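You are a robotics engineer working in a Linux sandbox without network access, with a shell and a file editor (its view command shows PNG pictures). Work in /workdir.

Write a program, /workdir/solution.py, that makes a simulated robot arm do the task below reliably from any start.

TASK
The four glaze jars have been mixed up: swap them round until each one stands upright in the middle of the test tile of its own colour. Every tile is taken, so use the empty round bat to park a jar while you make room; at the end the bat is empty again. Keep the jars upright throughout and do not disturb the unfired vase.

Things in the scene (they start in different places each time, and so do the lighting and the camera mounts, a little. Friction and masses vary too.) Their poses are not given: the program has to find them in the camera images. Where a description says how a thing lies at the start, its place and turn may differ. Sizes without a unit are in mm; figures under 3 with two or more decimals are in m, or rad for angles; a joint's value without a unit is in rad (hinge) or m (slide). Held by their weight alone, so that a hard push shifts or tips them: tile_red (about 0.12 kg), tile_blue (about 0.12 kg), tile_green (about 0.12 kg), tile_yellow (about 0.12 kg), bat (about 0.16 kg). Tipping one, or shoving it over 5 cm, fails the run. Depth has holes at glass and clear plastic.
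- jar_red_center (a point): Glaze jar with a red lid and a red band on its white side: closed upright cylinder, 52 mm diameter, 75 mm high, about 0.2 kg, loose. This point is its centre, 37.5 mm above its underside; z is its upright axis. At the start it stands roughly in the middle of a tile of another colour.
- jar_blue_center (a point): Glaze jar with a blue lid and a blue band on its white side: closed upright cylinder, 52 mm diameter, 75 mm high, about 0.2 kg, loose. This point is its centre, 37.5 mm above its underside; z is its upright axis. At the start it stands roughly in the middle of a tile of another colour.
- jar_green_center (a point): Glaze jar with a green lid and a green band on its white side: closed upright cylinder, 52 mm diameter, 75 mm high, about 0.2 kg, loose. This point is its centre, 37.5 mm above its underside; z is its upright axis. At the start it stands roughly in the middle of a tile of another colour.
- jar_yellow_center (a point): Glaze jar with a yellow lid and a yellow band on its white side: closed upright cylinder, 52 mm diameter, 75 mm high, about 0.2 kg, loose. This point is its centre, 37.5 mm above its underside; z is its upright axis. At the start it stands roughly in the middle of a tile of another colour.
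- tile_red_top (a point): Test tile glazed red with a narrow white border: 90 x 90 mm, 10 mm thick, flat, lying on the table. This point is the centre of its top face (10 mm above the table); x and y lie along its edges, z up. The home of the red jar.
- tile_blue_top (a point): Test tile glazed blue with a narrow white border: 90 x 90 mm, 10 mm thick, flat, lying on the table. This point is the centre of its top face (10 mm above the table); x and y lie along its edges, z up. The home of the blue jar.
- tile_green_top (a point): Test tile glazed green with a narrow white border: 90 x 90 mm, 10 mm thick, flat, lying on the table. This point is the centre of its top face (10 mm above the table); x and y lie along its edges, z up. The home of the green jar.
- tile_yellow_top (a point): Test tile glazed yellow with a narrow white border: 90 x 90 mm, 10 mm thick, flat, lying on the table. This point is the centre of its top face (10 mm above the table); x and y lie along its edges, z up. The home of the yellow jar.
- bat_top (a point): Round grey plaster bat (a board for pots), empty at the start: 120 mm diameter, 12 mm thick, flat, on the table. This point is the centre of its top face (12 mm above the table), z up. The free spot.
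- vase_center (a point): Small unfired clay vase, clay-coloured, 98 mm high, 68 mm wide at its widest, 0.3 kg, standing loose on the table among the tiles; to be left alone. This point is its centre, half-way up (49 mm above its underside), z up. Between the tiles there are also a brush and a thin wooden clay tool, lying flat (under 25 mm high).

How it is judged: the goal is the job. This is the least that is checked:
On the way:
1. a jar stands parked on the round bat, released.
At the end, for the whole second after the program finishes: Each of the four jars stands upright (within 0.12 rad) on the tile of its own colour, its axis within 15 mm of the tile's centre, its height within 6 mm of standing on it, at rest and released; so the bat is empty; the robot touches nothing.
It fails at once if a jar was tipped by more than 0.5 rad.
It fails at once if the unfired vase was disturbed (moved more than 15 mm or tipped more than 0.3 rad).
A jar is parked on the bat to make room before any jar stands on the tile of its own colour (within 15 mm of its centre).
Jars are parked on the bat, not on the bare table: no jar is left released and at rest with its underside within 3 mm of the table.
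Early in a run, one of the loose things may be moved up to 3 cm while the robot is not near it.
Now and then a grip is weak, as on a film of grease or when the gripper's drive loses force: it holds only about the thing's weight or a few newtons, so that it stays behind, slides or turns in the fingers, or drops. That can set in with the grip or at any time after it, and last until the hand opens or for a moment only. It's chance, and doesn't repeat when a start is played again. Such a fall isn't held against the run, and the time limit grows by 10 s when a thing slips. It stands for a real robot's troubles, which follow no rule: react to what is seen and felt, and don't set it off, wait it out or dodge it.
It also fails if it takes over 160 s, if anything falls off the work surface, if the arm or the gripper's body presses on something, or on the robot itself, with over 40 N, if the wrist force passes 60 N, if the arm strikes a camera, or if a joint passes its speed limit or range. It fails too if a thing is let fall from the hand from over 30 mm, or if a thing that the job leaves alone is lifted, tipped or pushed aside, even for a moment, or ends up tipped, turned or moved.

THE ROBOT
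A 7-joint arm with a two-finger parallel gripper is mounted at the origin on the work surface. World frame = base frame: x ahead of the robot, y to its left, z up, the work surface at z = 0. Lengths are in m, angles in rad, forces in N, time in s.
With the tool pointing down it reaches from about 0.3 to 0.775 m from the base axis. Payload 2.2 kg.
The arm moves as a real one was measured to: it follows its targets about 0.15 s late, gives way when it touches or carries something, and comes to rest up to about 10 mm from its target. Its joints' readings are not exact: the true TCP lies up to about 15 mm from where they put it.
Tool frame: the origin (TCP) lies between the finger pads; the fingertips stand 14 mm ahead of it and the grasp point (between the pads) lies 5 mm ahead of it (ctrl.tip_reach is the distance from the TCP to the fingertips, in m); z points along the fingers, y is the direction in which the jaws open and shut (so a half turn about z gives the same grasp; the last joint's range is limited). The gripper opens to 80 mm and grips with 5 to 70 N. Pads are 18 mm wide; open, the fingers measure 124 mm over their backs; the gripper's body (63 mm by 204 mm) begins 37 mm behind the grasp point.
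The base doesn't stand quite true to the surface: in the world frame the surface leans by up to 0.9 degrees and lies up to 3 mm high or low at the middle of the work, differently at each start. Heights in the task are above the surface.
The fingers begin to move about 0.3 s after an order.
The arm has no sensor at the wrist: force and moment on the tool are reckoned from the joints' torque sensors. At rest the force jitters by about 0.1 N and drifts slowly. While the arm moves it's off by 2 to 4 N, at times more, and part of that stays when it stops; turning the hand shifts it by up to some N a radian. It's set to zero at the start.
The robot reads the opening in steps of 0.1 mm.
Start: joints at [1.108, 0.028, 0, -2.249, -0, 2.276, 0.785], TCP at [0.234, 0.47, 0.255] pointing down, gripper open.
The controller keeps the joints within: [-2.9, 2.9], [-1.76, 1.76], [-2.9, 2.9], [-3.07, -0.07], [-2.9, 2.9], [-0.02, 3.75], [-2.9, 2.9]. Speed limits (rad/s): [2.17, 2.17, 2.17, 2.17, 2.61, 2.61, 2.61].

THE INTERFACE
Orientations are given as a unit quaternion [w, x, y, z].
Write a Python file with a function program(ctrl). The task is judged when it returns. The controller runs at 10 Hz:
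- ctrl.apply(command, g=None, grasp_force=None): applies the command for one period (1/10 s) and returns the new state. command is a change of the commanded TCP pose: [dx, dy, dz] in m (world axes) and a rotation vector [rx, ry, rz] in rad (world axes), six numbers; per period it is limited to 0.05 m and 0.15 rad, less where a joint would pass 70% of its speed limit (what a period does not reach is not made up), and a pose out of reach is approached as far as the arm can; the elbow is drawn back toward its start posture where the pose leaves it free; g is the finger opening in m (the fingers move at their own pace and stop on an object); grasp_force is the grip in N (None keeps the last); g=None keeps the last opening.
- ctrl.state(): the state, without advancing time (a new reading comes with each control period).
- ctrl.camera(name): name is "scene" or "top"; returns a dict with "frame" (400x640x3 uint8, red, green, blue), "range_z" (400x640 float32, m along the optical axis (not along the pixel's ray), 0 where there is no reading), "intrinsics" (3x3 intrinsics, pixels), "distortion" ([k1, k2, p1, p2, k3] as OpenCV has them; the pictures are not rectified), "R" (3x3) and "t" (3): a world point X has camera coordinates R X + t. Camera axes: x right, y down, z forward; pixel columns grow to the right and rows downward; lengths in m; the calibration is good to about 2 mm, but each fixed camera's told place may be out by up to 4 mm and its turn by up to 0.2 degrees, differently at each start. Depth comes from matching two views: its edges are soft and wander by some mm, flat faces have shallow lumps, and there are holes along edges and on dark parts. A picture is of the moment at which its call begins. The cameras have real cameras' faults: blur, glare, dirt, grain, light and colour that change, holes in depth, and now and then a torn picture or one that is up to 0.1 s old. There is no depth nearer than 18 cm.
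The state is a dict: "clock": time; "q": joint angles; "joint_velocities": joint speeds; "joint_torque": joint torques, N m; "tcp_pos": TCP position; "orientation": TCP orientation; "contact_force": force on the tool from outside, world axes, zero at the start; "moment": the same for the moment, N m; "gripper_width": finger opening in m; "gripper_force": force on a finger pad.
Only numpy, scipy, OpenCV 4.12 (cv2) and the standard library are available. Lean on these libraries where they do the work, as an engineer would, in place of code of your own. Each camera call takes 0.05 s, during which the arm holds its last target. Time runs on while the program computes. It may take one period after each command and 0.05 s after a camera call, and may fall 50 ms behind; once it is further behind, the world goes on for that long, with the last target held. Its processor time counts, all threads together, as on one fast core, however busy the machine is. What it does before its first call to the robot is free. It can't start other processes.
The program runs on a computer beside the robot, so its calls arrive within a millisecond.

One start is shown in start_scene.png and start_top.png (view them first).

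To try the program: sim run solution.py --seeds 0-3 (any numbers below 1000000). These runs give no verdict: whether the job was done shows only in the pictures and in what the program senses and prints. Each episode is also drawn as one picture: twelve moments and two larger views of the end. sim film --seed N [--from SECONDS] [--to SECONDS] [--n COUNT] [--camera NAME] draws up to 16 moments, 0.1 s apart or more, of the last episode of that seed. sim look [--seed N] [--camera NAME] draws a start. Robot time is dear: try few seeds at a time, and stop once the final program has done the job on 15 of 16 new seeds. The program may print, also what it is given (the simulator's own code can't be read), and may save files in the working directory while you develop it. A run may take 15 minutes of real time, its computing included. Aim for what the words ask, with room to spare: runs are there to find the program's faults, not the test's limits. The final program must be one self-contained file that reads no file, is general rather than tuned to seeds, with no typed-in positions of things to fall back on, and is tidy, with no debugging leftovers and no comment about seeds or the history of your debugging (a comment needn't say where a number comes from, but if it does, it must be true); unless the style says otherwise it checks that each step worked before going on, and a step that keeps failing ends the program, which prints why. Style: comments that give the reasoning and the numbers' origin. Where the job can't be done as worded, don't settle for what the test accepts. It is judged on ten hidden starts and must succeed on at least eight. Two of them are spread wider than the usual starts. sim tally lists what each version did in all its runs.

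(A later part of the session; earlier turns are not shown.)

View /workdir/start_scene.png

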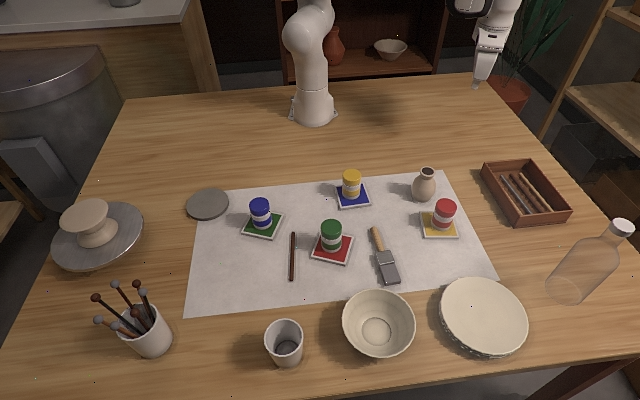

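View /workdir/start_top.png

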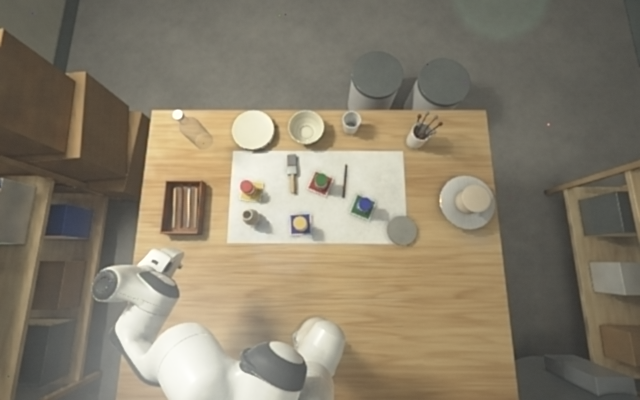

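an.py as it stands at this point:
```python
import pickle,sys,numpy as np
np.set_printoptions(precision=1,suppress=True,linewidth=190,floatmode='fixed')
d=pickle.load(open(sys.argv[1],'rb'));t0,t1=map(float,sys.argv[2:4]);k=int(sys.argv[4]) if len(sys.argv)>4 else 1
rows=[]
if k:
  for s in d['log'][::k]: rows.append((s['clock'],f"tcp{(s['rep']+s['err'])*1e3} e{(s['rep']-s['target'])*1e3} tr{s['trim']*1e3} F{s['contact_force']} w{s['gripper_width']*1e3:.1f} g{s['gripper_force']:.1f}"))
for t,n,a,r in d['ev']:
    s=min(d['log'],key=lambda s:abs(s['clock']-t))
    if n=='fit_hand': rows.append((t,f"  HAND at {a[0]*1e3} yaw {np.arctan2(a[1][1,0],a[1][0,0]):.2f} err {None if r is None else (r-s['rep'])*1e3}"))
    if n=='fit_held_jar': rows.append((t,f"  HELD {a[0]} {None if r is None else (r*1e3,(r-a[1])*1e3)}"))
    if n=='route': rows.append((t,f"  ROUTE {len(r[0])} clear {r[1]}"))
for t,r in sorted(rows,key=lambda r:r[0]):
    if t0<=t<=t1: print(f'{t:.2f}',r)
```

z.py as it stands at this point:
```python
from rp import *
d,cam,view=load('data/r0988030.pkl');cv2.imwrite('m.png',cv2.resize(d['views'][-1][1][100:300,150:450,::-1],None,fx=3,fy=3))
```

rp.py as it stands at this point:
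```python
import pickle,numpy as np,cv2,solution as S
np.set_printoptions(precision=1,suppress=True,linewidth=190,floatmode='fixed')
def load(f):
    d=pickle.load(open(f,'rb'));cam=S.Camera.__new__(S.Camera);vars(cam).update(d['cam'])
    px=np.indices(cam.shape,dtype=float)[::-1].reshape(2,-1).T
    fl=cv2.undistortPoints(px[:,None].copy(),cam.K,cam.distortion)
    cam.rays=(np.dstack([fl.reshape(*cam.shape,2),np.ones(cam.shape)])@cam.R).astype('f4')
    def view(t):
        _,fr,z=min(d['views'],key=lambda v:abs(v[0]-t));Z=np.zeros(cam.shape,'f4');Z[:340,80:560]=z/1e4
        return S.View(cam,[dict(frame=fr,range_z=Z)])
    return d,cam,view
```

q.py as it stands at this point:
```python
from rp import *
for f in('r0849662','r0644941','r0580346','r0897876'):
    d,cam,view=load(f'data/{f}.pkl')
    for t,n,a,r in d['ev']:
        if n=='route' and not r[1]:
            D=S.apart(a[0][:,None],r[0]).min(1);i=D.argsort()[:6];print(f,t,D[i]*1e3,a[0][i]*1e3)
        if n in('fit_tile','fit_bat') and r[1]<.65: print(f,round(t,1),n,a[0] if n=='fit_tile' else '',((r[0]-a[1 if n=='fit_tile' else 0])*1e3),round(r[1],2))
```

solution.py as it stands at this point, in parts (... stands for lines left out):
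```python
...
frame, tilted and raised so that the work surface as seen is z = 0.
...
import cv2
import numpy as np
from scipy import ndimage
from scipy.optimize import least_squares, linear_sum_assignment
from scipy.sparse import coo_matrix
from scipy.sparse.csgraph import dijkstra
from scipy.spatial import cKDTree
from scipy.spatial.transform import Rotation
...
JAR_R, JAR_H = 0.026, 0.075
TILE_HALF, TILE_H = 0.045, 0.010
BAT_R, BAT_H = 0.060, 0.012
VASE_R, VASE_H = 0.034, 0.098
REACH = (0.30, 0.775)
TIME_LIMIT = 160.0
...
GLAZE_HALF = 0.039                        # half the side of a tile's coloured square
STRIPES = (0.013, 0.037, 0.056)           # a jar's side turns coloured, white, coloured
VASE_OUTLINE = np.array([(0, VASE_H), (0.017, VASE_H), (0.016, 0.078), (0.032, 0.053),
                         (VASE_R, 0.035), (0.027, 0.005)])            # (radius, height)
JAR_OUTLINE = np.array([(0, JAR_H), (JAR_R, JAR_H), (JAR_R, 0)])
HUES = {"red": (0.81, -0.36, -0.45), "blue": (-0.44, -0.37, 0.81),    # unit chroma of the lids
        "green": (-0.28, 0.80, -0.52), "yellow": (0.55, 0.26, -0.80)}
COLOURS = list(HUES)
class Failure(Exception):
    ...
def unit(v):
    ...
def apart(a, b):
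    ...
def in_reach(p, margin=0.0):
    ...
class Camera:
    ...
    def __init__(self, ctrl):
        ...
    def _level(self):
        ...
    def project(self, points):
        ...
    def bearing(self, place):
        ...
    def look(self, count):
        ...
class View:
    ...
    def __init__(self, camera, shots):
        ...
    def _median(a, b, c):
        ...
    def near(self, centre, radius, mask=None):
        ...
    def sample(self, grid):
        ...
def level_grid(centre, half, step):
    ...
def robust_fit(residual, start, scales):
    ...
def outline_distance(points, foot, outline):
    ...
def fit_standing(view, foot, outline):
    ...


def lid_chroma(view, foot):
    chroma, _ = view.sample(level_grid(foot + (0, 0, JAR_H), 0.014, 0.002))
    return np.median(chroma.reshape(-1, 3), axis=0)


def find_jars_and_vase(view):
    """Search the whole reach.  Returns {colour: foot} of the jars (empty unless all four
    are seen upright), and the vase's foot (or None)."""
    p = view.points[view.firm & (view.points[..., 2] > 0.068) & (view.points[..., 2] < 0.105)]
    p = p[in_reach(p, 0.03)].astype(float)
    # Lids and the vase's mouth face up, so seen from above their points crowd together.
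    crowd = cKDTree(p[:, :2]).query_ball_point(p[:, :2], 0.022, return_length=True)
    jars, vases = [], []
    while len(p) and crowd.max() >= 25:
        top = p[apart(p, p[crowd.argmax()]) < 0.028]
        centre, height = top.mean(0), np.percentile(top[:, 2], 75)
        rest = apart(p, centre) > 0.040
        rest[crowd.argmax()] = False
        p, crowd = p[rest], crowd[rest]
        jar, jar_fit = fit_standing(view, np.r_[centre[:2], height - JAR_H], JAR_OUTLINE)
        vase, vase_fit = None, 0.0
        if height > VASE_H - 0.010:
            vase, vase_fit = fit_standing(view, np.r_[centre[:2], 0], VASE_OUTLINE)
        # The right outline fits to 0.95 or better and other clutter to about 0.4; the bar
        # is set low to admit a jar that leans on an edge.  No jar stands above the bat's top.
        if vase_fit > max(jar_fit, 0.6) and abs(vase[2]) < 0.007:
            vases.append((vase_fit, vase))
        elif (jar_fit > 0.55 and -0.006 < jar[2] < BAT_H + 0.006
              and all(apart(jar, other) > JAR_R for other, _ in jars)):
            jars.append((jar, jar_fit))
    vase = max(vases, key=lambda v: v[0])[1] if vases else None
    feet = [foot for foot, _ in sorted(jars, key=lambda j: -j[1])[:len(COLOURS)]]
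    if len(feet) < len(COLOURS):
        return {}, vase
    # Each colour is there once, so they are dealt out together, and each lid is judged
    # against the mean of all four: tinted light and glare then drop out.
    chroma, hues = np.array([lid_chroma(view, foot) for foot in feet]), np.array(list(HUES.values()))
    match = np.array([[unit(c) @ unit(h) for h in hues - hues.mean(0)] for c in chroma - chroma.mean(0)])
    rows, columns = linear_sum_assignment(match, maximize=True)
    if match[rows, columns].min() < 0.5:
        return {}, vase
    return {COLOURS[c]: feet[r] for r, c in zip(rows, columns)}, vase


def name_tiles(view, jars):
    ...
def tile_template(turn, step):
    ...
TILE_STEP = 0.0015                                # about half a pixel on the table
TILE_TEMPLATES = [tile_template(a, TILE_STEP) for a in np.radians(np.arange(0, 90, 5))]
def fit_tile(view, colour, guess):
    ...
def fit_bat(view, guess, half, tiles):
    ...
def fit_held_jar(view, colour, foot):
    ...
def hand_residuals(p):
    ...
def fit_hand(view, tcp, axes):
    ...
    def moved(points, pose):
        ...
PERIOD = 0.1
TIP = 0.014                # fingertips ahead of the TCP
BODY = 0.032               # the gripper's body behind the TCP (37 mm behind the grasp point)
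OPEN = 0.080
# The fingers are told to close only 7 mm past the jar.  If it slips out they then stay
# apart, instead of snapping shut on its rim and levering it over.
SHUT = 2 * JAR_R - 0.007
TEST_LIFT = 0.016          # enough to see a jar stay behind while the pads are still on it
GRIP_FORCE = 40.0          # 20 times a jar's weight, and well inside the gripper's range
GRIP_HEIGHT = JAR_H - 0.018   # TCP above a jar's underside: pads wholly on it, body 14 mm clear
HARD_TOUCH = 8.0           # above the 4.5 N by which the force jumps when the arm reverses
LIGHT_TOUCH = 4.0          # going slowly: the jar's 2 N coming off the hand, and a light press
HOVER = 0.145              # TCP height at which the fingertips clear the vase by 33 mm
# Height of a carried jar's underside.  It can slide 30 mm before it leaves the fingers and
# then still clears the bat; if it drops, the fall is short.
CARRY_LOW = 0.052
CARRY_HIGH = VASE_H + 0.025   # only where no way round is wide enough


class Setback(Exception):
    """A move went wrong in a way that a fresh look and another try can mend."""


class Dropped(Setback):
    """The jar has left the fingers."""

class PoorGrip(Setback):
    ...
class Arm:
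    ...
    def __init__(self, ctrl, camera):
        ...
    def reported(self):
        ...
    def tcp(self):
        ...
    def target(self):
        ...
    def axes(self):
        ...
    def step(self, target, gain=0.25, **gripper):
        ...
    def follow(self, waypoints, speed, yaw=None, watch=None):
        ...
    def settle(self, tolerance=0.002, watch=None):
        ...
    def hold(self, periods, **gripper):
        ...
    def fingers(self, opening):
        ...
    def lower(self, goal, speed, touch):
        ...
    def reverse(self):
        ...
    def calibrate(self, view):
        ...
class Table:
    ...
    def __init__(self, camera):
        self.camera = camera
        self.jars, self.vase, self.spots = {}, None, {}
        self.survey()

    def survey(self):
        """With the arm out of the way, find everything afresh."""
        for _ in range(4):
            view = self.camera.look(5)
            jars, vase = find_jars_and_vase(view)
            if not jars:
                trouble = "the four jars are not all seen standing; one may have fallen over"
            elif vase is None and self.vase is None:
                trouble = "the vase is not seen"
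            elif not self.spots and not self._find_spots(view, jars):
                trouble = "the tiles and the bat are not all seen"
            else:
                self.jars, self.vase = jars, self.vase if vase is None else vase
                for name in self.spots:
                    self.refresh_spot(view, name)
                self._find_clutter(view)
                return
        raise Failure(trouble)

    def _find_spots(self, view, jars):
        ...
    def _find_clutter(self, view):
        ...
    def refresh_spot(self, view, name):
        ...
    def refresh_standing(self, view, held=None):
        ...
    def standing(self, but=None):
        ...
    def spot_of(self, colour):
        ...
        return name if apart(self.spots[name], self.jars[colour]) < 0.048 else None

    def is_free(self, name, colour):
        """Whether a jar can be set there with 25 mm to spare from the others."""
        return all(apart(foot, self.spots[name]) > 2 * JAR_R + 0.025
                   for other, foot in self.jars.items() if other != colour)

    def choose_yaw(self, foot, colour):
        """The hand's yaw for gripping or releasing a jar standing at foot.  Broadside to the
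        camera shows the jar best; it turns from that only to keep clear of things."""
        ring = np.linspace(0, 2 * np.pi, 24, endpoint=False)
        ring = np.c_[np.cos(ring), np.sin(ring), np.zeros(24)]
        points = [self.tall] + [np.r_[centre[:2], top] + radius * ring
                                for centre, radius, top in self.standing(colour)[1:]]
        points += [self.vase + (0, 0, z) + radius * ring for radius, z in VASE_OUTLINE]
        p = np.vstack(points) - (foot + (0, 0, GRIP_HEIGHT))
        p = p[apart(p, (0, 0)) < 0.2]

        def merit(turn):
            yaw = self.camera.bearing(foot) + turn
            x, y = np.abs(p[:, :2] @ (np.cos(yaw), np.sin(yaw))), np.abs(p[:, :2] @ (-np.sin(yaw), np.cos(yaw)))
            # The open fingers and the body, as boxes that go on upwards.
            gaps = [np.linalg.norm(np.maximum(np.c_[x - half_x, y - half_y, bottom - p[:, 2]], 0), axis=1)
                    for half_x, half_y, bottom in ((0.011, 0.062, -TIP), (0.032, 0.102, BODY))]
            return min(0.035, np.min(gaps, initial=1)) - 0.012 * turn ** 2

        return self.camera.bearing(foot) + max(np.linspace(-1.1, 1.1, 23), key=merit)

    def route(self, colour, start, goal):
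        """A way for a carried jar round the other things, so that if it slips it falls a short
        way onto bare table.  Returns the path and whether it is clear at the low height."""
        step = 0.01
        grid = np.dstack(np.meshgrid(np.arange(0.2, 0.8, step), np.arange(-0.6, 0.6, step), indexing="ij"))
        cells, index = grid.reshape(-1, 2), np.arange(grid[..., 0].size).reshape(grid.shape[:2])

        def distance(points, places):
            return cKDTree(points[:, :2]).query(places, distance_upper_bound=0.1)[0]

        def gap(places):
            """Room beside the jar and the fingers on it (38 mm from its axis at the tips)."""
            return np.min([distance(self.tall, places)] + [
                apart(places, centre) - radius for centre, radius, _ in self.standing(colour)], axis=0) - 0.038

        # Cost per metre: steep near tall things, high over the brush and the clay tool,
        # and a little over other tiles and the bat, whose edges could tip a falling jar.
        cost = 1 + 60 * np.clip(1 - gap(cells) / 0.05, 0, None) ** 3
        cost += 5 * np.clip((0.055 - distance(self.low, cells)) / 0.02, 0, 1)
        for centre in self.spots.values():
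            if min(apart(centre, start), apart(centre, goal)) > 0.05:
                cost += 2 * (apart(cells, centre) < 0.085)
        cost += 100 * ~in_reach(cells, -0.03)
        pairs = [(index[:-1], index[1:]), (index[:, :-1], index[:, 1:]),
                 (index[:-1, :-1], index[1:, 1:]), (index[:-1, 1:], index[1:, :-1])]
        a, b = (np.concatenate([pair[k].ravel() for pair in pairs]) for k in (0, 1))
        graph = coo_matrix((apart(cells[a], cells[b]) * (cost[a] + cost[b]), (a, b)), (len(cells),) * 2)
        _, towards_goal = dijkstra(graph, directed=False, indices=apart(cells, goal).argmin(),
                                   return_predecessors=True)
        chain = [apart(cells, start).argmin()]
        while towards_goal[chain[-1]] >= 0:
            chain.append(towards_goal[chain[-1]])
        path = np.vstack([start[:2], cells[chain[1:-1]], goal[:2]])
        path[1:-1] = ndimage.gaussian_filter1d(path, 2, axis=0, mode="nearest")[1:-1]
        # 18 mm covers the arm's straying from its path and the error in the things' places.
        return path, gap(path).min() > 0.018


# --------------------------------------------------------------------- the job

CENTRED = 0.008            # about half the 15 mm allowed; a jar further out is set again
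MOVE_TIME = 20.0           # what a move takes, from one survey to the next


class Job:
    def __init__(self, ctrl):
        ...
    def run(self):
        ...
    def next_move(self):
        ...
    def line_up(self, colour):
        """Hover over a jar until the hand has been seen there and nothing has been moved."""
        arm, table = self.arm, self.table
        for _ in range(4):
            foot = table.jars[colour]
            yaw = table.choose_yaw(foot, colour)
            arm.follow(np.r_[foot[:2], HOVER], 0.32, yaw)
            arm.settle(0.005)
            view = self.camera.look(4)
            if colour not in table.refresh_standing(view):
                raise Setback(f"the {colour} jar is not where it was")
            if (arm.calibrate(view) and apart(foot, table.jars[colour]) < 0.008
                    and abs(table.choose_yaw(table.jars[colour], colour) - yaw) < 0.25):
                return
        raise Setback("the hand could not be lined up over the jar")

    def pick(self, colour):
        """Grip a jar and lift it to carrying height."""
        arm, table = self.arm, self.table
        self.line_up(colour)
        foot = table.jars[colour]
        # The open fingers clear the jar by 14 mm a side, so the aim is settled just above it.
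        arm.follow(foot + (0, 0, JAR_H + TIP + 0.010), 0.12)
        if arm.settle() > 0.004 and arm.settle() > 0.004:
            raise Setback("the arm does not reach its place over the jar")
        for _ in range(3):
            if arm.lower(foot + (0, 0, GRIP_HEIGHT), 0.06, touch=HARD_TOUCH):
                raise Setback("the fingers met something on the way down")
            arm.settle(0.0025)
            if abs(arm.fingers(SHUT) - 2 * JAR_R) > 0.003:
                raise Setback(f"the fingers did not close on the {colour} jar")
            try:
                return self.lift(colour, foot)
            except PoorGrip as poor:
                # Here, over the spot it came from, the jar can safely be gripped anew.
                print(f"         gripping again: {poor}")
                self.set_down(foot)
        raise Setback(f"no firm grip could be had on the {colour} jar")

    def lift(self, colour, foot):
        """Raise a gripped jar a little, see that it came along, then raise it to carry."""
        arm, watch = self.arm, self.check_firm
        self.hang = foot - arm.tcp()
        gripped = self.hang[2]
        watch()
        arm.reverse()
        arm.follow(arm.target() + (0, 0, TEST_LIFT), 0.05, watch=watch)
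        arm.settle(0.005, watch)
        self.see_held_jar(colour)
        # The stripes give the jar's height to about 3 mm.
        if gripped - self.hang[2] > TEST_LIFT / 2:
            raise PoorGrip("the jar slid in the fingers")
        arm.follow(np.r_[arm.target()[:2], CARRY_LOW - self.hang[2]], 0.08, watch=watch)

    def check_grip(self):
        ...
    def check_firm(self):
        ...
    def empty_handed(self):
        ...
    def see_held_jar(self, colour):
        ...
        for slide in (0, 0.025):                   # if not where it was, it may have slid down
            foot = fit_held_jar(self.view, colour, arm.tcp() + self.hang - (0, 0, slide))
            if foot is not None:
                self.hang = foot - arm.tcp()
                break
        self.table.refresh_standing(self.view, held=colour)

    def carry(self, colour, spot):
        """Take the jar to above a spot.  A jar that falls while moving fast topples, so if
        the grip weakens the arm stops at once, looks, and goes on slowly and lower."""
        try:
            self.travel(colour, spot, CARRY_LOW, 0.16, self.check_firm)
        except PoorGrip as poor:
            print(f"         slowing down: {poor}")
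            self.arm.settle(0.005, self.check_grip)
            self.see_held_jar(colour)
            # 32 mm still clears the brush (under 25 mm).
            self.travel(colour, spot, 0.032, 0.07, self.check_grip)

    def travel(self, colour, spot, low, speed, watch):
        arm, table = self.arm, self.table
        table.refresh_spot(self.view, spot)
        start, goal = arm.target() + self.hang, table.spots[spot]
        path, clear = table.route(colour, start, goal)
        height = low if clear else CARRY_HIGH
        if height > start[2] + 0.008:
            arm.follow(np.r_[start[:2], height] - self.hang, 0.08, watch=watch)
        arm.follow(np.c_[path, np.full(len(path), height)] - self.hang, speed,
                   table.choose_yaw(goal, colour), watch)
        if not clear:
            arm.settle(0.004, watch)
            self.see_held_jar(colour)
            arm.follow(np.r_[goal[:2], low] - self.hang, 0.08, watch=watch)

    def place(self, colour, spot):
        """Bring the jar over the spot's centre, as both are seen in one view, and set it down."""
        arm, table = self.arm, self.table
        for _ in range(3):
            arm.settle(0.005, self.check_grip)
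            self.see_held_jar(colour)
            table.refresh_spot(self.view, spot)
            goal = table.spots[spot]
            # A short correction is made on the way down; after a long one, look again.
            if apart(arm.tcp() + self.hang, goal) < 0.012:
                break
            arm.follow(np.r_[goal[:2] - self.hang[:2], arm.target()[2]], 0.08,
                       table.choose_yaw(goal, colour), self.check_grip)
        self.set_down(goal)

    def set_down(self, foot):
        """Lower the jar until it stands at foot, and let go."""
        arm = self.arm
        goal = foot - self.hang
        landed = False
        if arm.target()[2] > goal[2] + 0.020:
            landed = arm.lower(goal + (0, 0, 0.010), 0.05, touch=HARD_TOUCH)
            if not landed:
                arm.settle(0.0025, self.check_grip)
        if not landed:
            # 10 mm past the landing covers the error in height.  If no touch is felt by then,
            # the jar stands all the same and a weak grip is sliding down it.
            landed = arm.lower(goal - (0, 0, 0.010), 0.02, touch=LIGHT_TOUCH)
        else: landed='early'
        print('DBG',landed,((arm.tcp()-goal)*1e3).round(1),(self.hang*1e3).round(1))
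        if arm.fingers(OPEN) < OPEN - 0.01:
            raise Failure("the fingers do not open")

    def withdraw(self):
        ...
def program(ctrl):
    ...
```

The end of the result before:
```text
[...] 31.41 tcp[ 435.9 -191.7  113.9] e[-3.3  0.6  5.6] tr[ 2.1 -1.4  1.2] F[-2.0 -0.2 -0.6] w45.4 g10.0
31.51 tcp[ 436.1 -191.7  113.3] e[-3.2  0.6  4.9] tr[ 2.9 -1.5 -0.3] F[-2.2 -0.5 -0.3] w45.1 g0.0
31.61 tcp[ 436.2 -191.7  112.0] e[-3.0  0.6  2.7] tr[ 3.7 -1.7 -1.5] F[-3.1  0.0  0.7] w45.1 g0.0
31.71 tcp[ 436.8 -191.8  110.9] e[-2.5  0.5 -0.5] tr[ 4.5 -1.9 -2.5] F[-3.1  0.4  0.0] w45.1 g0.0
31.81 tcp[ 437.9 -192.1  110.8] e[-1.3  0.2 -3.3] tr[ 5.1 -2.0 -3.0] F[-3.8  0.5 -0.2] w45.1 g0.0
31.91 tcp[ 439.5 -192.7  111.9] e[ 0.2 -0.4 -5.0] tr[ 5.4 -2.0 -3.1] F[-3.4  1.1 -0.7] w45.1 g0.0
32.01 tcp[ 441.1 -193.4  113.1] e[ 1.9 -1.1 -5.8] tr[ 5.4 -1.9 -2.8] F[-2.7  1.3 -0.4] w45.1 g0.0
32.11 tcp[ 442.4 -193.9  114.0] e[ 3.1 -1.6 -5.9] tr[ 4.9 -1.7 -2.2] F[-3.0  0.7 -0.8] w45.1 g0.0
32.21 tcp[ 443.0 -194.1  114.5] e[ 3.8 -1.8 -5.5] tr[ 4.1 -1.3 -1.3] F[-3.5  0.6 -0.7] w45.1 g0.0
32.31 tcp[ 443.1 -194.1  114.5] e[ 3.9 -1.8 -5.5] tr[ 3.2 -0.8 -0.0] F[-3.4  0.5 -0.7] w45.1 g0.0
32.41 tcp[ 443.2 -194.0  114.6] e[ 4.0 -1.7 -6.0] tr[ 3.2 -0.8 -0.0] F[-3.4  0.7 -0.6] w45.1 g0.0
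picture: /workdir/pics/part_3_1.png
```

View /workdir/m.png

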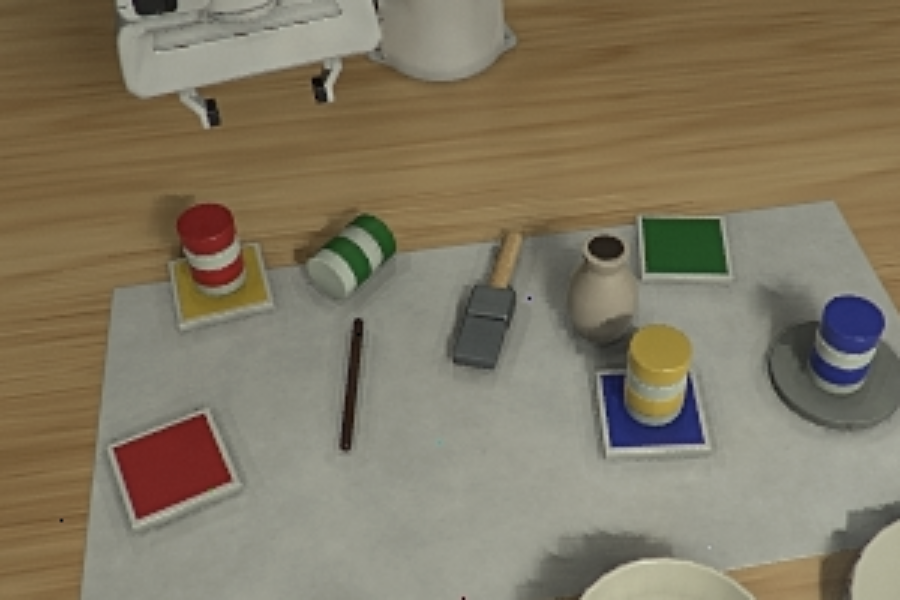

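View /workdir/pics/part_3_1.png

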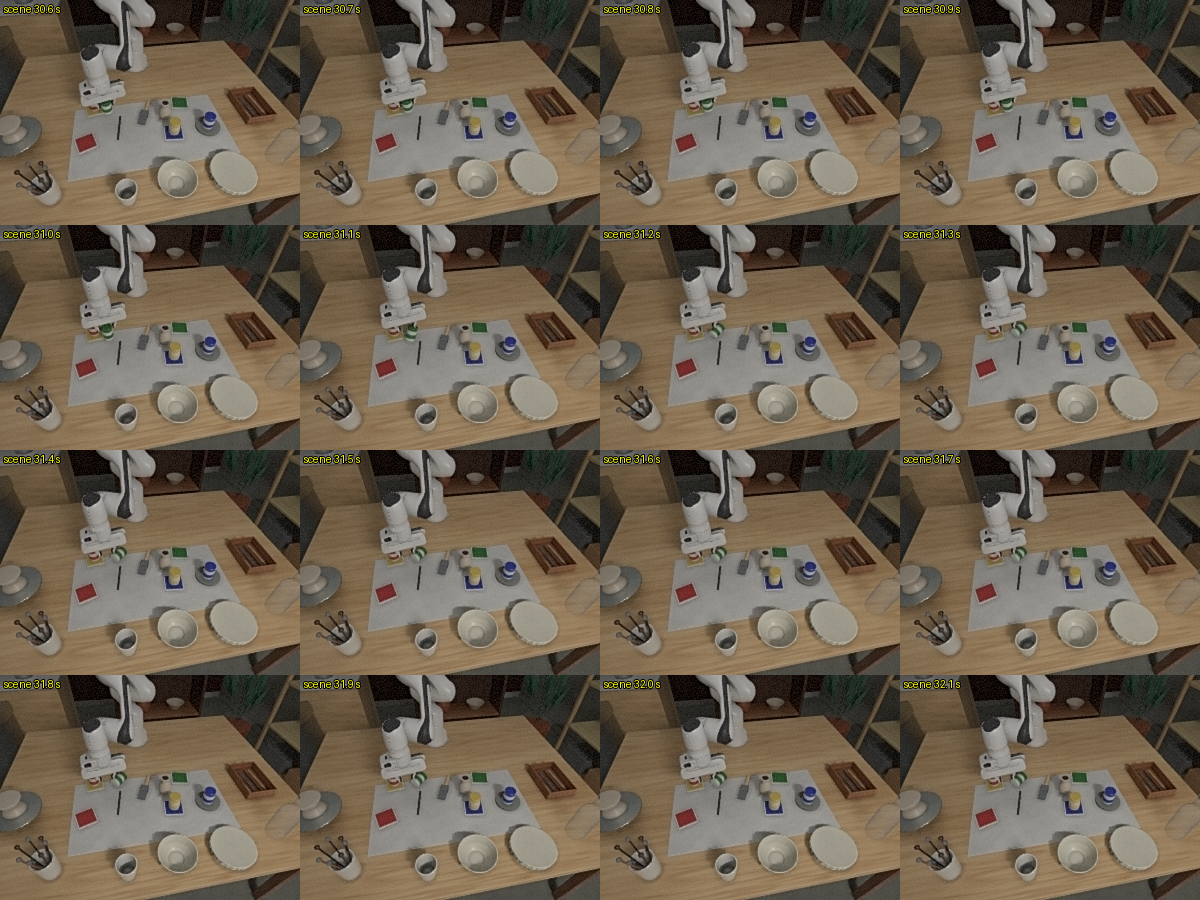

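```bash
cd /workdir; python3 - <<'E'
s=open('solution.py').read()
def rep(a,b):
    global s
    assert s.count(a)==1,(s.count(a),a)
    s=s.replace(a,b)
def between(a,b,new):
    global s
    i=s.index(a);j=s.index(b,i);s=s[:i]+new+s[j:]
between("# Height of a carried jar's","class Setback",'''# Heights of a carried jar's underside.  The fingers reach 32 mm down the jar, so from the
# lowest a sliding jar is guided almost to the table; in free falls from 50 mm it toppled.
# The arm may run 15 mm low: that still clears the bat, and the gripper's body the vase.
CARRY_LOW = 0.034
CARRY_OVER_BRUSH = 0.045
CARRY_OVER_ALL = VASE_H + 0.025


''')
rep("TEST_LIFT = 0.016 ","TEST_LIFT = 0.020 ")
rep('''        arm.follow(np.r_[arm.target()[:2], CARRY_LOW - self.hang[2]], 0.08, watch=watch)
''','')
rep("see that it came along, then raise it to carry.","and see that it came along.")
rep('"""Raise a gripped jar a little, and see','"""Raise a gripped jar a little and see')
rep("Grip a jar and lift it to carrying height.","Grip a jar and lift it off its spot.")
rep("> TEST_LIFT / 2:","> 0.008:")
rep("Returns the path and whether it is clear at the low height.","Returns the path and the lowest safe height along it.")
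rep("(38 mm from its axis at the tips)","(42 mm from its axis at lid height)")
rep("axis=0) - 0.038","axis=0) - 0.042")
between("        # 18 mm covers","# --------------------------------------------------------------------- the job",'''        # 15 mm covers the arm's straying from its path and the error in the things' places.
        if gap(path).min() < 0.015:
            return path, CARRY_OVER_ALL
        if distance(self.low[self.low[:, 2] > BAT_H], path).min() < JAR_R + 0.015:
            return path, CARRY_OVER_BRUSH
        return path, CARRY_LOW


''')
between("    def carry(self","    def place(",'''    def carry(self, colour, spot):
        """Take the jar to above a spot.  If the grip weakens on the way the arm stops at once,
        so that a sliding jar is not dragged over, looks at it, and goes on slowly."""
        try:
            self.travel(colour, spot, 0.16, self.check_firm)
        except PoorGrip as poor:
            print(f"         slowing down: {poor}")
            self.arm.settle(0.005, self.check_grip)
            self.see_held_jar(colour)
            self.travel(colour, spot, 0.07, self.check_grip)

    def travel(self, colour, spot, speed, watch):
        arm, table = self.arm, self.table
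        table.refresh_spot(self.view, spot)
        start, goal = arm.target() + self.hang, table.spots[spot]
        path, height = table.route(colour, start, goal)
        if height > start[2] + 0.008:
            # Straight up first: a jar that stays behind is then left standing.
            arm.follow(np.r_[start[:2], height] - self.hang, 0.08, watch=watch)
            arm.settle(0.005, watch)
        arm.follow(np.c_[path, np.full(len(path), height)] - self.hang, speed,
                   table.choose_yaw(goal, colour), watch)
        if height == CARRY_OVER_ALL:
            arm.settle(0.004, watch)
            self.see_held_jar(colour)
            arm.follow(np.r_[goal[:2], CARRY_OVER_BRUSH] - self.hang, 0.08, watch=watch)

''')
rep("if arm.target()[2] > goal[2] + 0.020:","if arm.target()[2] > goal[2] + 0.014:")
open('solution.py','w').write(s)
E
cat solution.py devtail.py > dev.py; cat dev.py inj.py > devi.py; sim run devi.py --seeds 1
```

```text
seed 1: ran (54.37 s, 1.57 s of it while the program computed)
  peaks (forces smoothed over 0.04 s; joint_speed as a share of its limit): {'wrist_N': 5.71, 'joint_speed': 0.45}
  printed:
      0.8 s: blue jar to the bat
    DBG True [-1.  -0.7  1.6] [  0.5  -1.8 -52.5]
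     17.7 s: green jar to the green tile
             slowing down: the pads have lost force
             setback: the jar has left the fingers
     31.8 s: green jar to the green tile
             setback: the fingers did not close on the green jar
     42.5 s: green jar to the green tile
             setback: the fingers did not close on the green jar
    Stopped: three moves in a row went wrong.
    log data/r0988030.pkl
seed 1 drawn, picture: /workdir/pics/film_27_1.png
1 run
```

```bash
cd /workdir; python3 an.py data/r0988030.pkl 27.5 30.5 2;python3 an.py data/r0988030.pkl 33 40.5 2; python3 z.py; python3 - <<'E'
from rp import *
d,cam,view=load('data/r0988030.pkl')
for t,n,a,r in d['ev']:
    if n=='find_jars_and_vase':print(t,r[0]['green']*1e3)
E
```

View /workdir/m.png

```text
27.53 tcp[ 589.7 -306.8  100.8] e[ 0.9 -0.4  0.6] tr[-5.8  1.4  6.6] F[-1.7  0.0 -3.3] w51.6 g39.6
27.73 tcp[ 588.3 -306.0   99.7] e[ 1.0 -1.7 -0.6] tr[-6.1  1.5  6.4] F[-1.0 -0.2 -1.7] w51.6 g39.6
27.93 tcp[ 585.3 -302.3   98.8] e[  7.9 -10.5  -1.5] tr[-5.8  1.4  6.8] F[-0.6 -0.3 -2.2] w51.6 g39.6
28.13 tcp[ 573.6 -288.0   98.2] e[ 15.7 -17.7  -2.1] tr[-5.9  1.7  7.7] F[ 0.0 -0.9 -2.0] w51.6 g10.0
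28.33 tcp[ 557.6 -269.3  100.5] e[-0.3  0.9  0.2] tr[-6.4  2.4  8.6] F[-1.0 -0.3 -2.5] w51.6 g10.0
28.53 tcp[ 553.5 -266.5  104.7] e[-4.3  3.8  4.4] tr[-5.5  1.3  7.8] F[-1.3 -1.0 -2.2] w51.6 g10.0
28.73 tcp[ 554.1 -266.8  104.9] e[-3.8  3.4  4.6] tr[-3.4 -0.5  5.6] F[-1.2 -0.4 -1.5] w54.4 g10.0
28.93 tcp[ 554.2 -267.1  105.0] e[-3.6  3.1  4.7] tr[-1.5 -2.2  3.3] F[-1.0  0.1 -1.6] w48.5 g10.0
29.13 tcp[ 554.2 -267.8  105.1] e[-3.7  2.5  4.7] tr[ 0.3 -3.7  0.9] F[-0.6  1.1 -1.6] w45.1 g0.0
29.33 tcp[ 554.2 -268.3  104.2] e[-3.7  1.9 -0.0] tr[ 2.2 -4.9 -1.4] F[-1.5  0.8 -1.0] w45.1 g0.0
29.53 tcp[ 557.0 -269.8  106.4] e[-0.9  0.4 -5.8] tr[ 3.8 -5.7 -2.6] F[-1.7  0.9 -0.4] w45.1 g0.0
29.73 tcp[ 561.5 -272.0  110.9] e[ 3.6 -1.8 -7.8] tr[ 3.7 -5.6 -2.3] F[-2.6 -0.3 -1.0] w45.1 g0.0
29.93 tcp[ 563.7 -273.1  113.2] e[ 5.8 -2.9 -6.8] tr[ 1.5 -4.5 -0.3] F[-2.3  0.2 -1.4] w45.1 g0.0
30.13 tcp[ 564.3 -273.4  115.4] e[ 6.5 -3.2 -5.1] tr[ 0.0 -3.8  1.2] F[-2.7  0.3 -1.1] w45.1 g0.0
30.33 tcp[ 564.8 -273.7  119.0] e[  6.9  -3.4 -16.6] tr[-3.3 -2.1  3.2] F[-2.5  0.9 -2.3] w51.2 g0.0
33.16 tcp[ 555.2 -258.2  139.3] e[ 9.5 -6.2 -5.7] tr[ 5.5 -5.4 -0.1] F[-3.1  0.1 -0.4] w80.0 g0.0
33.36 tcp[ 555.4 -258.2  140.3] e[ 9.7 -6.3 -4.7] tr[ 0.7 -2.3  2.7] F[-2.8 -0.0 -0.8] w80.0 g0.0
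33.56 tcp[ 552.1 -256.3  142.6] e[ 6.5 -4.4 -2.4] tr[-3.9  0.7  4.8] F[-2.0 -0.7 -0.6] w80.0 g0.0
33.76 tcp[ 547.2 -253.0  145.1] e[ 1.6 -1.1  0.1] tr[-6.5  2.5  5.7] F[-0.7 -0.4 -0.6] w80.0 g0.0
33.96 tcp[ 544.1 -251.2  146.2] e[-1.5  0.8  1.2] tr[-6.8  2.7  5.4] F[-0.9 -0.7 -0.9] w80.0 g0.0
34.25   HAND at [ 543.4 -250.8  145.9] yaw 0.24 err [-6.0  5.3 -2.1]
34.45 tcp[ 543.9 -250.6  147.4] e[-2.2  1.1  2.9] tr[-5.9  2.3  4.9] F[-0.5 -0.8 -0.5] w80.0 g0.0
34.65 tcp[ 542.3 -249.8  145.8] e[-3.7  1.4 12.2] tr[-4.7  1.7  4.2] F[-0.3 -0.5  0.9] w80.0 g0.0
34.85 tcp[ 538.1 -247.5  136.9] e[-7.7  3.1 19.0] tr[-2.2  0.6  1.8] F[-0.4  0.4  1.4] w80.0 g0.0
35.05 tcp[ 537.8 -246.8  117.6] e[-7.9  3.5 10.5] tr[ 1.7 -1.3 -1.5] F[-2.0  0.3  1.2] w80.0 g0.0
35.25 tcp[ 541.6 -248.2  104.9] e[-4.1  2.1 -0.2] tr[ 5.4 -3.0 -2.3] F[-2.3  0.4  0.5] w80.0 g0.0
35.45 tcp[ 546.7 -250.5  105.0] e[ 1.0 -0.3 -0.1] tr[ 6.8 -3.7 -1.6] F[-3.6 -0.1 -0.2] w80.0 g0.0
35.65 tcp[ 548.0 -251.1  106.0] e[ 2.2 -0.9  0.9] tr[ 6.0 -3.4 -1.8] F[-3.3  0.3 -0.6] w80.0 g0.0
35.85 tcp[ 547.8 -251.0  105.5] e[ 2.1 -0.8  0.5] tr[ 4.9 -3.0 -2.3] F[-3.2  0.7 -0.0] w80.0 g0.0
36.05 tcp[ 547.6 -251.0  105.0] e[ 1.9 -0.7 -0.0] tr[ 3.9 -2.6 -2.4] F[-3.1  0.3  0.6] w80.0 g0.0
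36.25 tcp[ 547.6 -250.9  104.9] e[ 1.9 -0.7 -0.1] tr[ 2.9 -2.2 -2.4] F[-3.1  0.3  0.4] w80.0 g0.0
36.45 tcp[ 546.4 -250.4  102.8] e[ 0.7 -0.2  9.7] tr[ 2.0 -1.9 -2.3] F[-2.0 -0.3  1.6] w80.0 g0.0
36.65 tcp[ 544.0 -249.2   90.5] e[-1.7  1.0  9.4] tr[ 2.0 -2.0 -2.3] F[-1.6 -0.5  0.9] w80.0 g0.0
36.85 tcp[ 543.2 -248.7   77.2] e[-2.5  1.5  8.1] tr[ 3.0 -2.6 -2.3] F[-2.1 -0.5  1.1] w80.0 g0.0
37.05 tcp[ 542.8 -248.5   66.2] e[-2.9  1.7  3.1] tr[ 4.3 -3.3 -2.3] F[-2.2 -0.5  5.1] w80.0 g0.0
37.25 tcp[ 546.0 -250.3   65.7] e[ 0.3 -0.1  2.6] tr[ 5.3 -3.9 -2.3] F[-2.2  0.1  1.5] w80.0 g0.0
37.45 tcp[ 546.6 -250.6   65.6] e[ 0.9 -0.4  2.5] tr[ 5.0 -3.8 -3.0] F[-2.5  0.6  1.7] w80.0 g0.0
37.65 tcp[ 546.5 -250.6   65.5] e[ 0.8 -0.4  2.4] tr[ 4.6 -3.6 -4.2] F[-2.5  0.6  2.6] w80.0 g0.0
37.85 tcp[ 546.5 -250.6   65.3] e[ 0.8 -0.4  2.3] tr[ 4.2 -3.4 -5.4] F[-2.6  0.7  3.6] w80.0 g0.0
38.05 tcp[ 546.5 -250.6   65.3] e[ 0.7 -0.4  2.2] tr[ 4.2 -3.4 -5.4] F[-2.4  0.8  4.1] w80.0 g0.0
38.25 tcp[ 546.5 -250.6   65.3] e[ 0.7 -0.4  2.2] tr[ 4.2 -3.4 -5.4] F[-4.3  3.9  6.3] w64.3 g1.8
38.45 tcp[ 546.6 -250.4   65.3] e[ 0.9 -0.1  2.3] tr[ 4.2 -3.4 -5.4] F[-2.5  1.3  4.8] w61.7 g31.9
38.65 tcp[ 546.6 -250.4   65.3] e[ 0.9 -0.1  2.3] tr[ 4.2 -3.4 -5.4] F[-2.5  1.4  4.8] w61.7 g31.9
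38.85 tcp[ 546.6 -250.4   65.3] e[ 0.9 -0.2  2.2] tr[ 4.2 -3.4 -5.4] F[-1.4  0.1  4.0] w67.8 g0.0
39.05 tcp[ 546.6 -250.5   65.3] e[ 0.9 -0.3  2.2] tr[ 4.2 -3.4 -5.4] F[-1.4  0.2  4.0] w79.6 g0.0
39.25 tcp[ 546.6 -250.5   65.3] e[ 0.9 -0.3  2.2] tr[ 4.2 -3.4 -5.4] F[-1.4  0.4  4.0] w80.0 g0.0
39.45 tcp[ 546.6 -250.5   65.4] e[ 0.9 -0.3  1.2] tr[-3.2 -0.0  3.1] F[-1.6  0.3  2.4] w80.0 g0.0
39.65 tcp[ 546.2 -250.3   65.8] e[ 0.4 -0.1 -5.5] tr[-3.5  0.1  2.1] F[-0.9  0.4  0.2] w80.0 g0.0
39.85 tcp[ 547.0 -250.7   70.4] e[  1.3  -0.5 -14.0] tr[-3.8  0.1  2.6] F[-3.0  0.1 -2.1] w80.0 g0.0
40.05 tcp[ 549.7 -252.1   85.6] e[  4.0  -1.9 -13.1] tr[-4.8  0.6  4.5] F[-1.4 -0.3 -1.3] w80.0 g0.0
40.25 tcp[ 548.4 -251.6  102.7] e[ 2.7 -1.3 -9.0] tr[-6.7  1.5  5.3] F[-2.0  0.4 -1.1] w80.0 g0.0
40.45 tcp[ 545.8 -250.4  115.6] e[ 0.1 -0.2 -3.2] tr[-7.8  2.0  4.8] F[-1.5  0.4 -0.4] w80.0 g0.0
0.525 [ 589.8 -305.7   10.2]
17.6333 [ 589.9 -305.6    9.9]
31.65 [ 545.7 -250.2    6.1]
42.3583 [ 545.7 -251.0    5.5]
52.9583 [ 546.1 -251.8    5.8]
```

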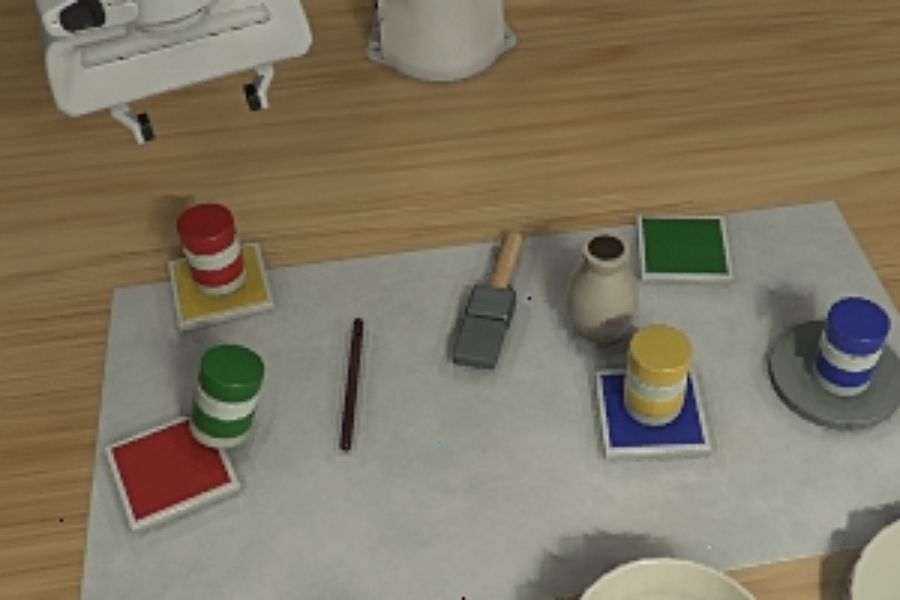

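```bash
cd /workdir; python3 - <<'E'
s=open('solution.py').read()
def rep(a,b):
    global s
    assert s.count(a)==1,(s.count(a),a)
    s=s.replace(a,b)
rep('''            if abs(arm.fingers(SHUT) - 2 * JAR_R) > 0.003:
''','''            # A dropped jar that leans on a tile's edge measures 10 mm more, until the
            # pads square it up as it is lifted.
            if arm.fingers(SHUT) > 2 * JAR_R + 0.016 or self.empty_handed():
''')
rep('''        self.see_held_jar(colour)
        # The stripes''','''        if arm.state["gripper_width"] > 2 * JAR_R + 0.004:
            raise PoorGrip("the jar sits askew in the fingers")
        self.see_held_jar(colour)
        # The stripes''')
open('solution.py','w').write(s)
E
cat solution.py devtail.py > dev.py; cat dev.py inj.py > devi.py; sim run devi.py --seeds 1; cat > q.py <<'E'
from rp import *
import sys
for f in sys.argv[1:]:
    d,cam,view=load(f)
    for t,n,a,r in d['ev']:
        if n=='route':
            L=a[1][a[1][:,2]>.012];D=S.apart(L[:,None],r[0]).min(1);print(round(t),r[1],(D.min()*1e3).round(),L[D.argmin()]*1e3,(D<.041).sum())
E
python3 q.py data/r0988030.pkl data/r0762541.pkl data/r0939616.pkl data/r0774749.pkl
```

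```text
seed 1: ran (68.65 s, 1.85 s of it while the program computed)
  peaks (forces smoothed over 0.04 s; joint_speed as a share of its limit): {'wrist_N': 9.91, 'joint_speed': 0.45}
  printed:
      0.9 s: blue jar to the bat
    DBG True [-0.4 -0.8  0.2] [ -1.9  -0.4 -53.4]
     18.5 s: green jar to the green tile
             slowing down: the pads have lost force
             setback: the jar has left the fingers
     32.6 s: green jar to the green tile
             gripping again: the jar sits askew in the fingers
    DBG True [-0.6  0.4 -0.2] [ -0.8   0.1 -59.4]
             gripping again: the jar sits askew in the fingers
    DBG True [-0.7  0.4  0.1] [ -1.5   0.2 -58.8]
             gripping again: the jar sits askew in the fingers
    DBG True [-0.7  0.4  0.2] [ -2.    0.3 -58.6]
             setback: no firm grip could be had on the green jar
     58.8 s: green jar to the green tile
             setback: the fingers met something on the way down
    Stopped: three moves in a row went wrong.
    log data/r0988030.pkl
seed 1 drawn, picture: /workdir/pics/film_28_1.png
1 run
10 0.034 159.0 [746.7 285.8  22.5] 0
27 0.045 23.0 [352.8  28.7  12.1] 15
11 True 93.0 [781.0  41.0  28.8] 0
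30 True 86.0 [781.0  38.7  29.4] 0
48 True 191.0 [ 785.1 -383.7   15.3] 0
67 True 85.0 [498.6 106.9  14.0] 0
87 True 65.0 [471.9 109.6  14.5] 0
107 True 119.0 [466.8 116.8  12.4] 0
11 True 1.0 [539.4 100.6  18.8] 136
29 True 83.0 [590.5 124.0  12.9] 0
47 True 71.0 [498.9  90.8  12.4] 0
64 True 122.0 [504.6  89.4  14.7] 0
85 True 126.0 [499.5 475.0  29.8] 0
107 True 176.0 [516.8  86.8  12.2] 0
11 True 64.0 [756.6  10.2  14.3] 0
31 False 58.0 [610.4  66.6  14.8] 0
54 True 88.0 [599.2  66.5  13.4] 0
73 True 176.0 [ 785.1 -384.6   16.0] 0
93 True 61.0 [450.3 114.6  13.3] 0
112 True 65.0 [450.1 114.6  13.1] 0
```

```bash
cd /workdir; python3 - <<'E'
s=open('solution.py').read()
def rep(a,b):
    global s
    assert s.count(a)==1,(s.count(a),a)
    s=s.replace(a,b)
rep('''            # A dropped jar that leans on a tile's edge measures 10 mm more, until the
            # pads square it up as it is lifted.
''','''            # A dropped jar that leans on a tile's edge can measure 10 mm more.  It is carried
            # as it is, and rights itself when set down.
''')
rep('''        if arm.state["gripper_width"] > 2 * JAR_R + 0.004:
            raise PoorGrip("the jar sits askew in the fingers")
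''','')
rep('''def find_jars_and_vase''','''def lid_lean(view, foot):
    """Which way and how far a jar leans, from its lid's slope; zero if within the noise."""
    top = foot + (0, 0, JAR_H)
    p = view.near(top, JAR_R, view.firm) - top
    p = p[(apart(p, (0, 0)) < 0.017) & (np.abs(p[:, 2]) < 0.015)]
    if len(p) < 30:
        return np.zeros(2)
    lean = -np.linalg.lstsq(np.c_[p[:, :2], np.ones(len(p))], p[:, 2], rcond=None)[0][:2]
    return lean * (np.linalg.norm(lean) > 0.17)


def find_jars_and_vase''')
rep('''                for name in self.spots:
''','''                self.leans = {colour: lid_lean(view, foot) for colour, foot in jars.items()}
                for name in self.spots:
''')
rep("def choose_yaw(self, foot, colour):","def choose_yaw(self, foot, colour, lean=(0, 0)):")
rep('''it turns from that only to keep clear of things."""''','''it turns from that only to keep clear of things, or to
        close the jaws across the lean of a jar that is not standing flat."""''')
rep('''            x, y = np.abs(p[:, :2] @ (np.cos(yaw), np.sin(yaw))), np.abs(p[:, :2] @ (-np.sin(yaw), np.cos(yaw)))
''','''            across, jaws = np.array([np.cos(yaw), np.sin(yaw)]), np.array([-np.sin(yaw), np.cos(yaw)])
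            x, y = np.abs(p[:, :2] @ across), np.abs(p[:, :2] @ jaws)
''')
rep('''            return min(0.035, np.min(gaps, initial=1)) - 0.012 * turn ** 2
''','''            # A gap counts up to 35 mm; a radian's turn is worth 12 mm of it, as is a lean
            # of 0.12 along the jaws.
            return min(0.035, np.min(gaps, initial=1)) - 0.012 * turn ** 2 - 0.1 * abs(jaws @ lean)
''')
rep('''            foot = table.jars[colour]
            yaw = table.choose_yaw(foot, colour)
''','''            foot, lean = table.jars[colour], table.leans[colour]
            yaw = table.choose_yaw(foot, colour, lean)
''')
rep("table.choose_yaw(table.jars[colour], colour) - yaw","table.choose_yaw(table.jars[colour], colour, lean) - yaw")
rep("self.jars, self.vase, self.spots = {}, None, {}\n","self.jars, self.leans, self.vase, self.spots = {}, {}, None, {}\n        self.tall = self.low = np.empty((0, 3))\n")
open('solution.py','w').write(s)
E
cat > q2.py <<'E'
from rp import *
import glob
src=open('solution.py').read().replace("> 0.17)","> 0)");G={};exec(src,G);A=[]
for f in glob.glob('data/r*.pkl'):
    d,cam,view=load(f)
    for t,n,a,r in d['ev']:
        if n=='find_jars_and_vase' and min(abs(v[0]-t) for v in d['views'])<.4:
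            v=view(t)
            for c,j in r[0].items():
                l=G['lid_lean'](v,j);A.append(np.linalg.norm(l))
                if A[-1]>.14:print(f,round(t),c,j*1e3,l*100,S.fit_standing(v,j,S.JAR_OUTLINE)[1])
print(len(A),np.percentile(A,[50,90,98])*100)
E
python3 q2.py;cat solution.py devtail.py > dev.py; cat dev.py inj.py > devi.py; sim run devi.py --seeds 1
```

```text
data/r0939616.pkl 55 blue [402.8 126.4   8.9] [-11.6   7.9] 0.97953216374269
data/r0939616.pkl 98 blue [402.6 127.6   8.7] [-17.3   1.1] 0.9855072463768116
data/r0939616.pkl 115 blue [402.8 127.0   9.3] [-15.0   5.2] 0.9827586206896551
data/r0762541.pkl 20 red [553.4 337.0   8.0] [-14.8  -0.9] 0.9950617283950617
data/r0762541.pkl 98 red [518.5  23.2   8.8] [15.2 -3.6] 0.9953379953379954
data/r0835510.pkl 1 blue [456.0 351.9   8.8] [-14.2  -5.6] 0.9745547073791349
data/r0835510.pkl 37 green [459.4 351.7   8.7] [-14.3  -2.1] 0.9603174603174603
data/r0835510.pkl 55 green [459.3 351.6   9.0] [-14.0  -5.8] 0.9815303430079155
data/r0835510.pkl 72 green [459.2 352.1   8.5] [-19.8  -0.7] 0.9831460674157303
data/r0835510.pkl 90 green [459.8 352.6   9.4] [-13.3  -6.2] 0.9888888888888889
data/r0835510.pkl 109 green [459.1 352.6   9.4] [-14.6  -2.6] 0.9868766404199475
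data/r0849662.pkl 1 blue [425.1 157.4   9.0] [ 9.7 16.6] 0.96996996996997
320 [ 6.1 11.1 15.1]
seed 1: ran (124.69 s, 3.34 s of it while the program computed)
  peaks (forces smoothed over 0.04 s; joint_speed as a share of its limit): {'wrist_N': 9.43, 'joint_speed': 0.5}
  printed:
      0.8 s: blue jar to the bat
    DBG True [-1.  -0.7  1.6] [  0.5  -1.8 -52.5]
     17.7 s: green jar to the green tile
             slowing down: the pads have lost force
             setback: the jar has left the fingers
     31.8 s: green jar to the green tile
             setback: the fingers met something on the way down
     40.0 s: green jar to the green tile
    DBG True [0.4 0.1 8.7] [ -2.   -8.  -56.2]
     60.9 s: red jar to the red tile
             gripping again: the jar slid in the fingers
    DBG False [-3.4  2.4 -2.2] [  0.    4.6 -79.4]
    DBG True [-1.2  0.5 -2.8] [  1.9   2.5 -55.2]
     83.5 s: yellow jar to the yellow tile
             slowing down: the pads have lost force
    DBG True [-0.3  0.6  0.9] [ -0.8   3.2 -56.9]
    106.0 s: blue jar to the blue tile
    DBG True [-0.1  0.  -1.2] [ -1.3   2.1 -58.8]
    Done. Jars seen off their tiles' centres by: red 1 mm, blue 1 mm, green 5 mm, yellow 1 mm
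    log data/r0988030.pkl
seed 1 drawn, picture: /workdir/pics/film_29_1.png
1 run
```

```bash
cd /workdir; python3 - <<'E'
s=open('solution.py').read()
i=s.index("def lid_lean");j=s.index("def find_jars_and_vase")
s=s[:i]+'''def jar_lean(view, foot):
    """Which way and how far a jar leans, by fitting it again free to tilt about a point
    near its lid; zero if within the noise."""
    pivot = np.array([0, 0, 0.8 * JAR_H])
    p = view.near(foot + (0, 0, JAR_H / 2), 0.06, view.firm) - foot - pivot
    p = p[(apart(p, (0, 0)) < JAR_R + 0.018) & (p[:, 2] > -0.04) & (p[:, 2] < 0.03)]

    def miss(pose):                                # a shift, and the lean as movement at 0.05 m
        turn = Rotation.from_rotvec([-pose[4] / 0.05, pose[3] / 0.05, 0]).as_matrix()
        return outline_distance((p - pose[:3]) @ turn, -pivot, JAR_OUTLINE)

    lean = robust_fit(miss, np.zeros(5), (0.004, 0.002))[3:] / 0.05
    return lean * (np.linalg.norm(lean) > 0.17)


'''+s[j:]
s=s.replace("lid_lean(","jar_lean(")
open('solution.py','w').write(s)
E
sed -i 's/lid_lean/jar_lean/; s/>.14/>.11/' q2.py; python3 q2.py;  python3 an.py data/r0988030.pkl 33 38.5 3
```

```text
data/r0988030.pkl 32 green [ 544.9 -250.0    5.4] [-10.2  38.1] 0.8040816326530612
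data/r0988030.pkl 40 green [ 545.0 -251.0    5.5] [-8.6 36.5] 0.8212765957446808
data/r0988030.pkl 83 blue [589.8 280.4  11.2] [-4.4 10.1] 0.9436325678496869
data/r0849662.pkl 1 blue [425.1 157.4   9.0] [ 8.0 11.3] 0.96996996996997
332 [3.8 6.6 9.1]
33.22 tcp[ 555.0 -257.7  139.3] e[ 9.5 -6.2 -5.7] tr[ 5.5 -5.4 -0.1] F[-3.1  0.3  0.2] w80.0 g0.0
33.52 tcp[ 554.1 -257.2  141.4] e[ 8.6 -5.7 -3.6] tr[-1.7 -0.7  3.9] F[-2.6  0.2 -0.7] w80.0 g0.0
33.82 tcp[ 547.0 -252.5  145.1] e[ 1.6 -1.1  0.1] tr[-6.5  2.5  5.7] F[-1.3 -0.1 -1.0] w80.0 g0.0
34.29   HAND at [ 543.2 -250.3  145.9] yaw 0.24 err [-6.5  4.7 -2.1]
34.39 tcp[ 543.6 -250.9  147.4] e[-2.2  1.1  1.1] tr[-6.4  2.5  5.1] F[-0.4 -0.8 -0.4] w80.0 g0.0
34.69 tcp[ 542.0 -250.1  145.8] e[-3.5  1.3 12.3] tr[-4.7  1.7  4.2] F[-1.0 -0.7  0.4] w80.0 g0.0
34.99 tcp[ 537.3 -247.1  127.6] e[-7.8  3.2 16.8] tr[-0.3 -0.3  0.0] F[-1.8  0.0  2.4] w80.0 g0.0
35.29 tcp[ 540.7 -247.9  104.1] e[-4.1  2.1 -0.3] tr[ 5.3 -3.0 -2.2] F[-2.5  0.4  0.2] w80.0 g0.0
35.59 tcp[ 546.9 -250.8  105.4] e[ 2.0 -0.8  0.9] tr[ 6.5 -3.6 -1.6] F[-3.2  0.2 -0.6] w80.0 g0.0
35.89 tcp[ 546.8 -250.8  104.9] e[ 2.0 -0.8  0.5] tr[ 4.9 -3.0 -2.3] F[-3.1  0.2 -0.1] w80.0 g0.0
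36.19 tcp[ 545.9 -250.3  102.3] e[ 1.1 -0.3  9.8] tr[ 3.5 -2.5 -2.4] F[-2.4  0.3  1.6] w80.0 g0.0
36.49 tcp[ 543.4 -249.1   82.7] e[-1.4  0.9  8.2] tr[ 3.5 -2.6 -2.4] F[-1.4 -0.5 -0.0] w80.0 g0.0
36.79 tcp[ 542.8 -248.7   65.7] e[-2.1  1.3  3.2] tr[ 4.8 -3.5 -2.4] F[-3.2  0.6 12.4] w80.0 g0.0
37.09 tcp[ 545.5 -250.0   65.9] e[ 0.7 -0.0 -1.1] tr[-3.0  0.0  3.1] F[-2.4 -0.6  1.7] w80.0 g0.0
37.39 tcp[ 546.2 -250.4   69.7] e[  1.4  -0.4 -11.7] tr[-3.5  0.0  3.6] F[-1.8  0.4 -2.2] w80.0 g0.0
37.69 tcp[ 548.9 -251.8   92.2] e[  4.1  -1.8 -12.1] tr[-5.5  0.8  5.3] F[-1.7  0.1 -1.8] w80.0 g0.0
37.99 tcp[ 545.4 -250.2  115.4] e[ 0.5 -0.2 -3.4] tr[-7.9  1.8  4.9] F[-1.3  0.0 -1.4] w80.0 g0.0
38.29 tcp[ 542.6 -248.9  120.1] e[-2.3  1.1  0.1] tr[-7.4  1.6  3.7] F[ 0.2 -0.3 -0.9] w80.0 g0.0
```

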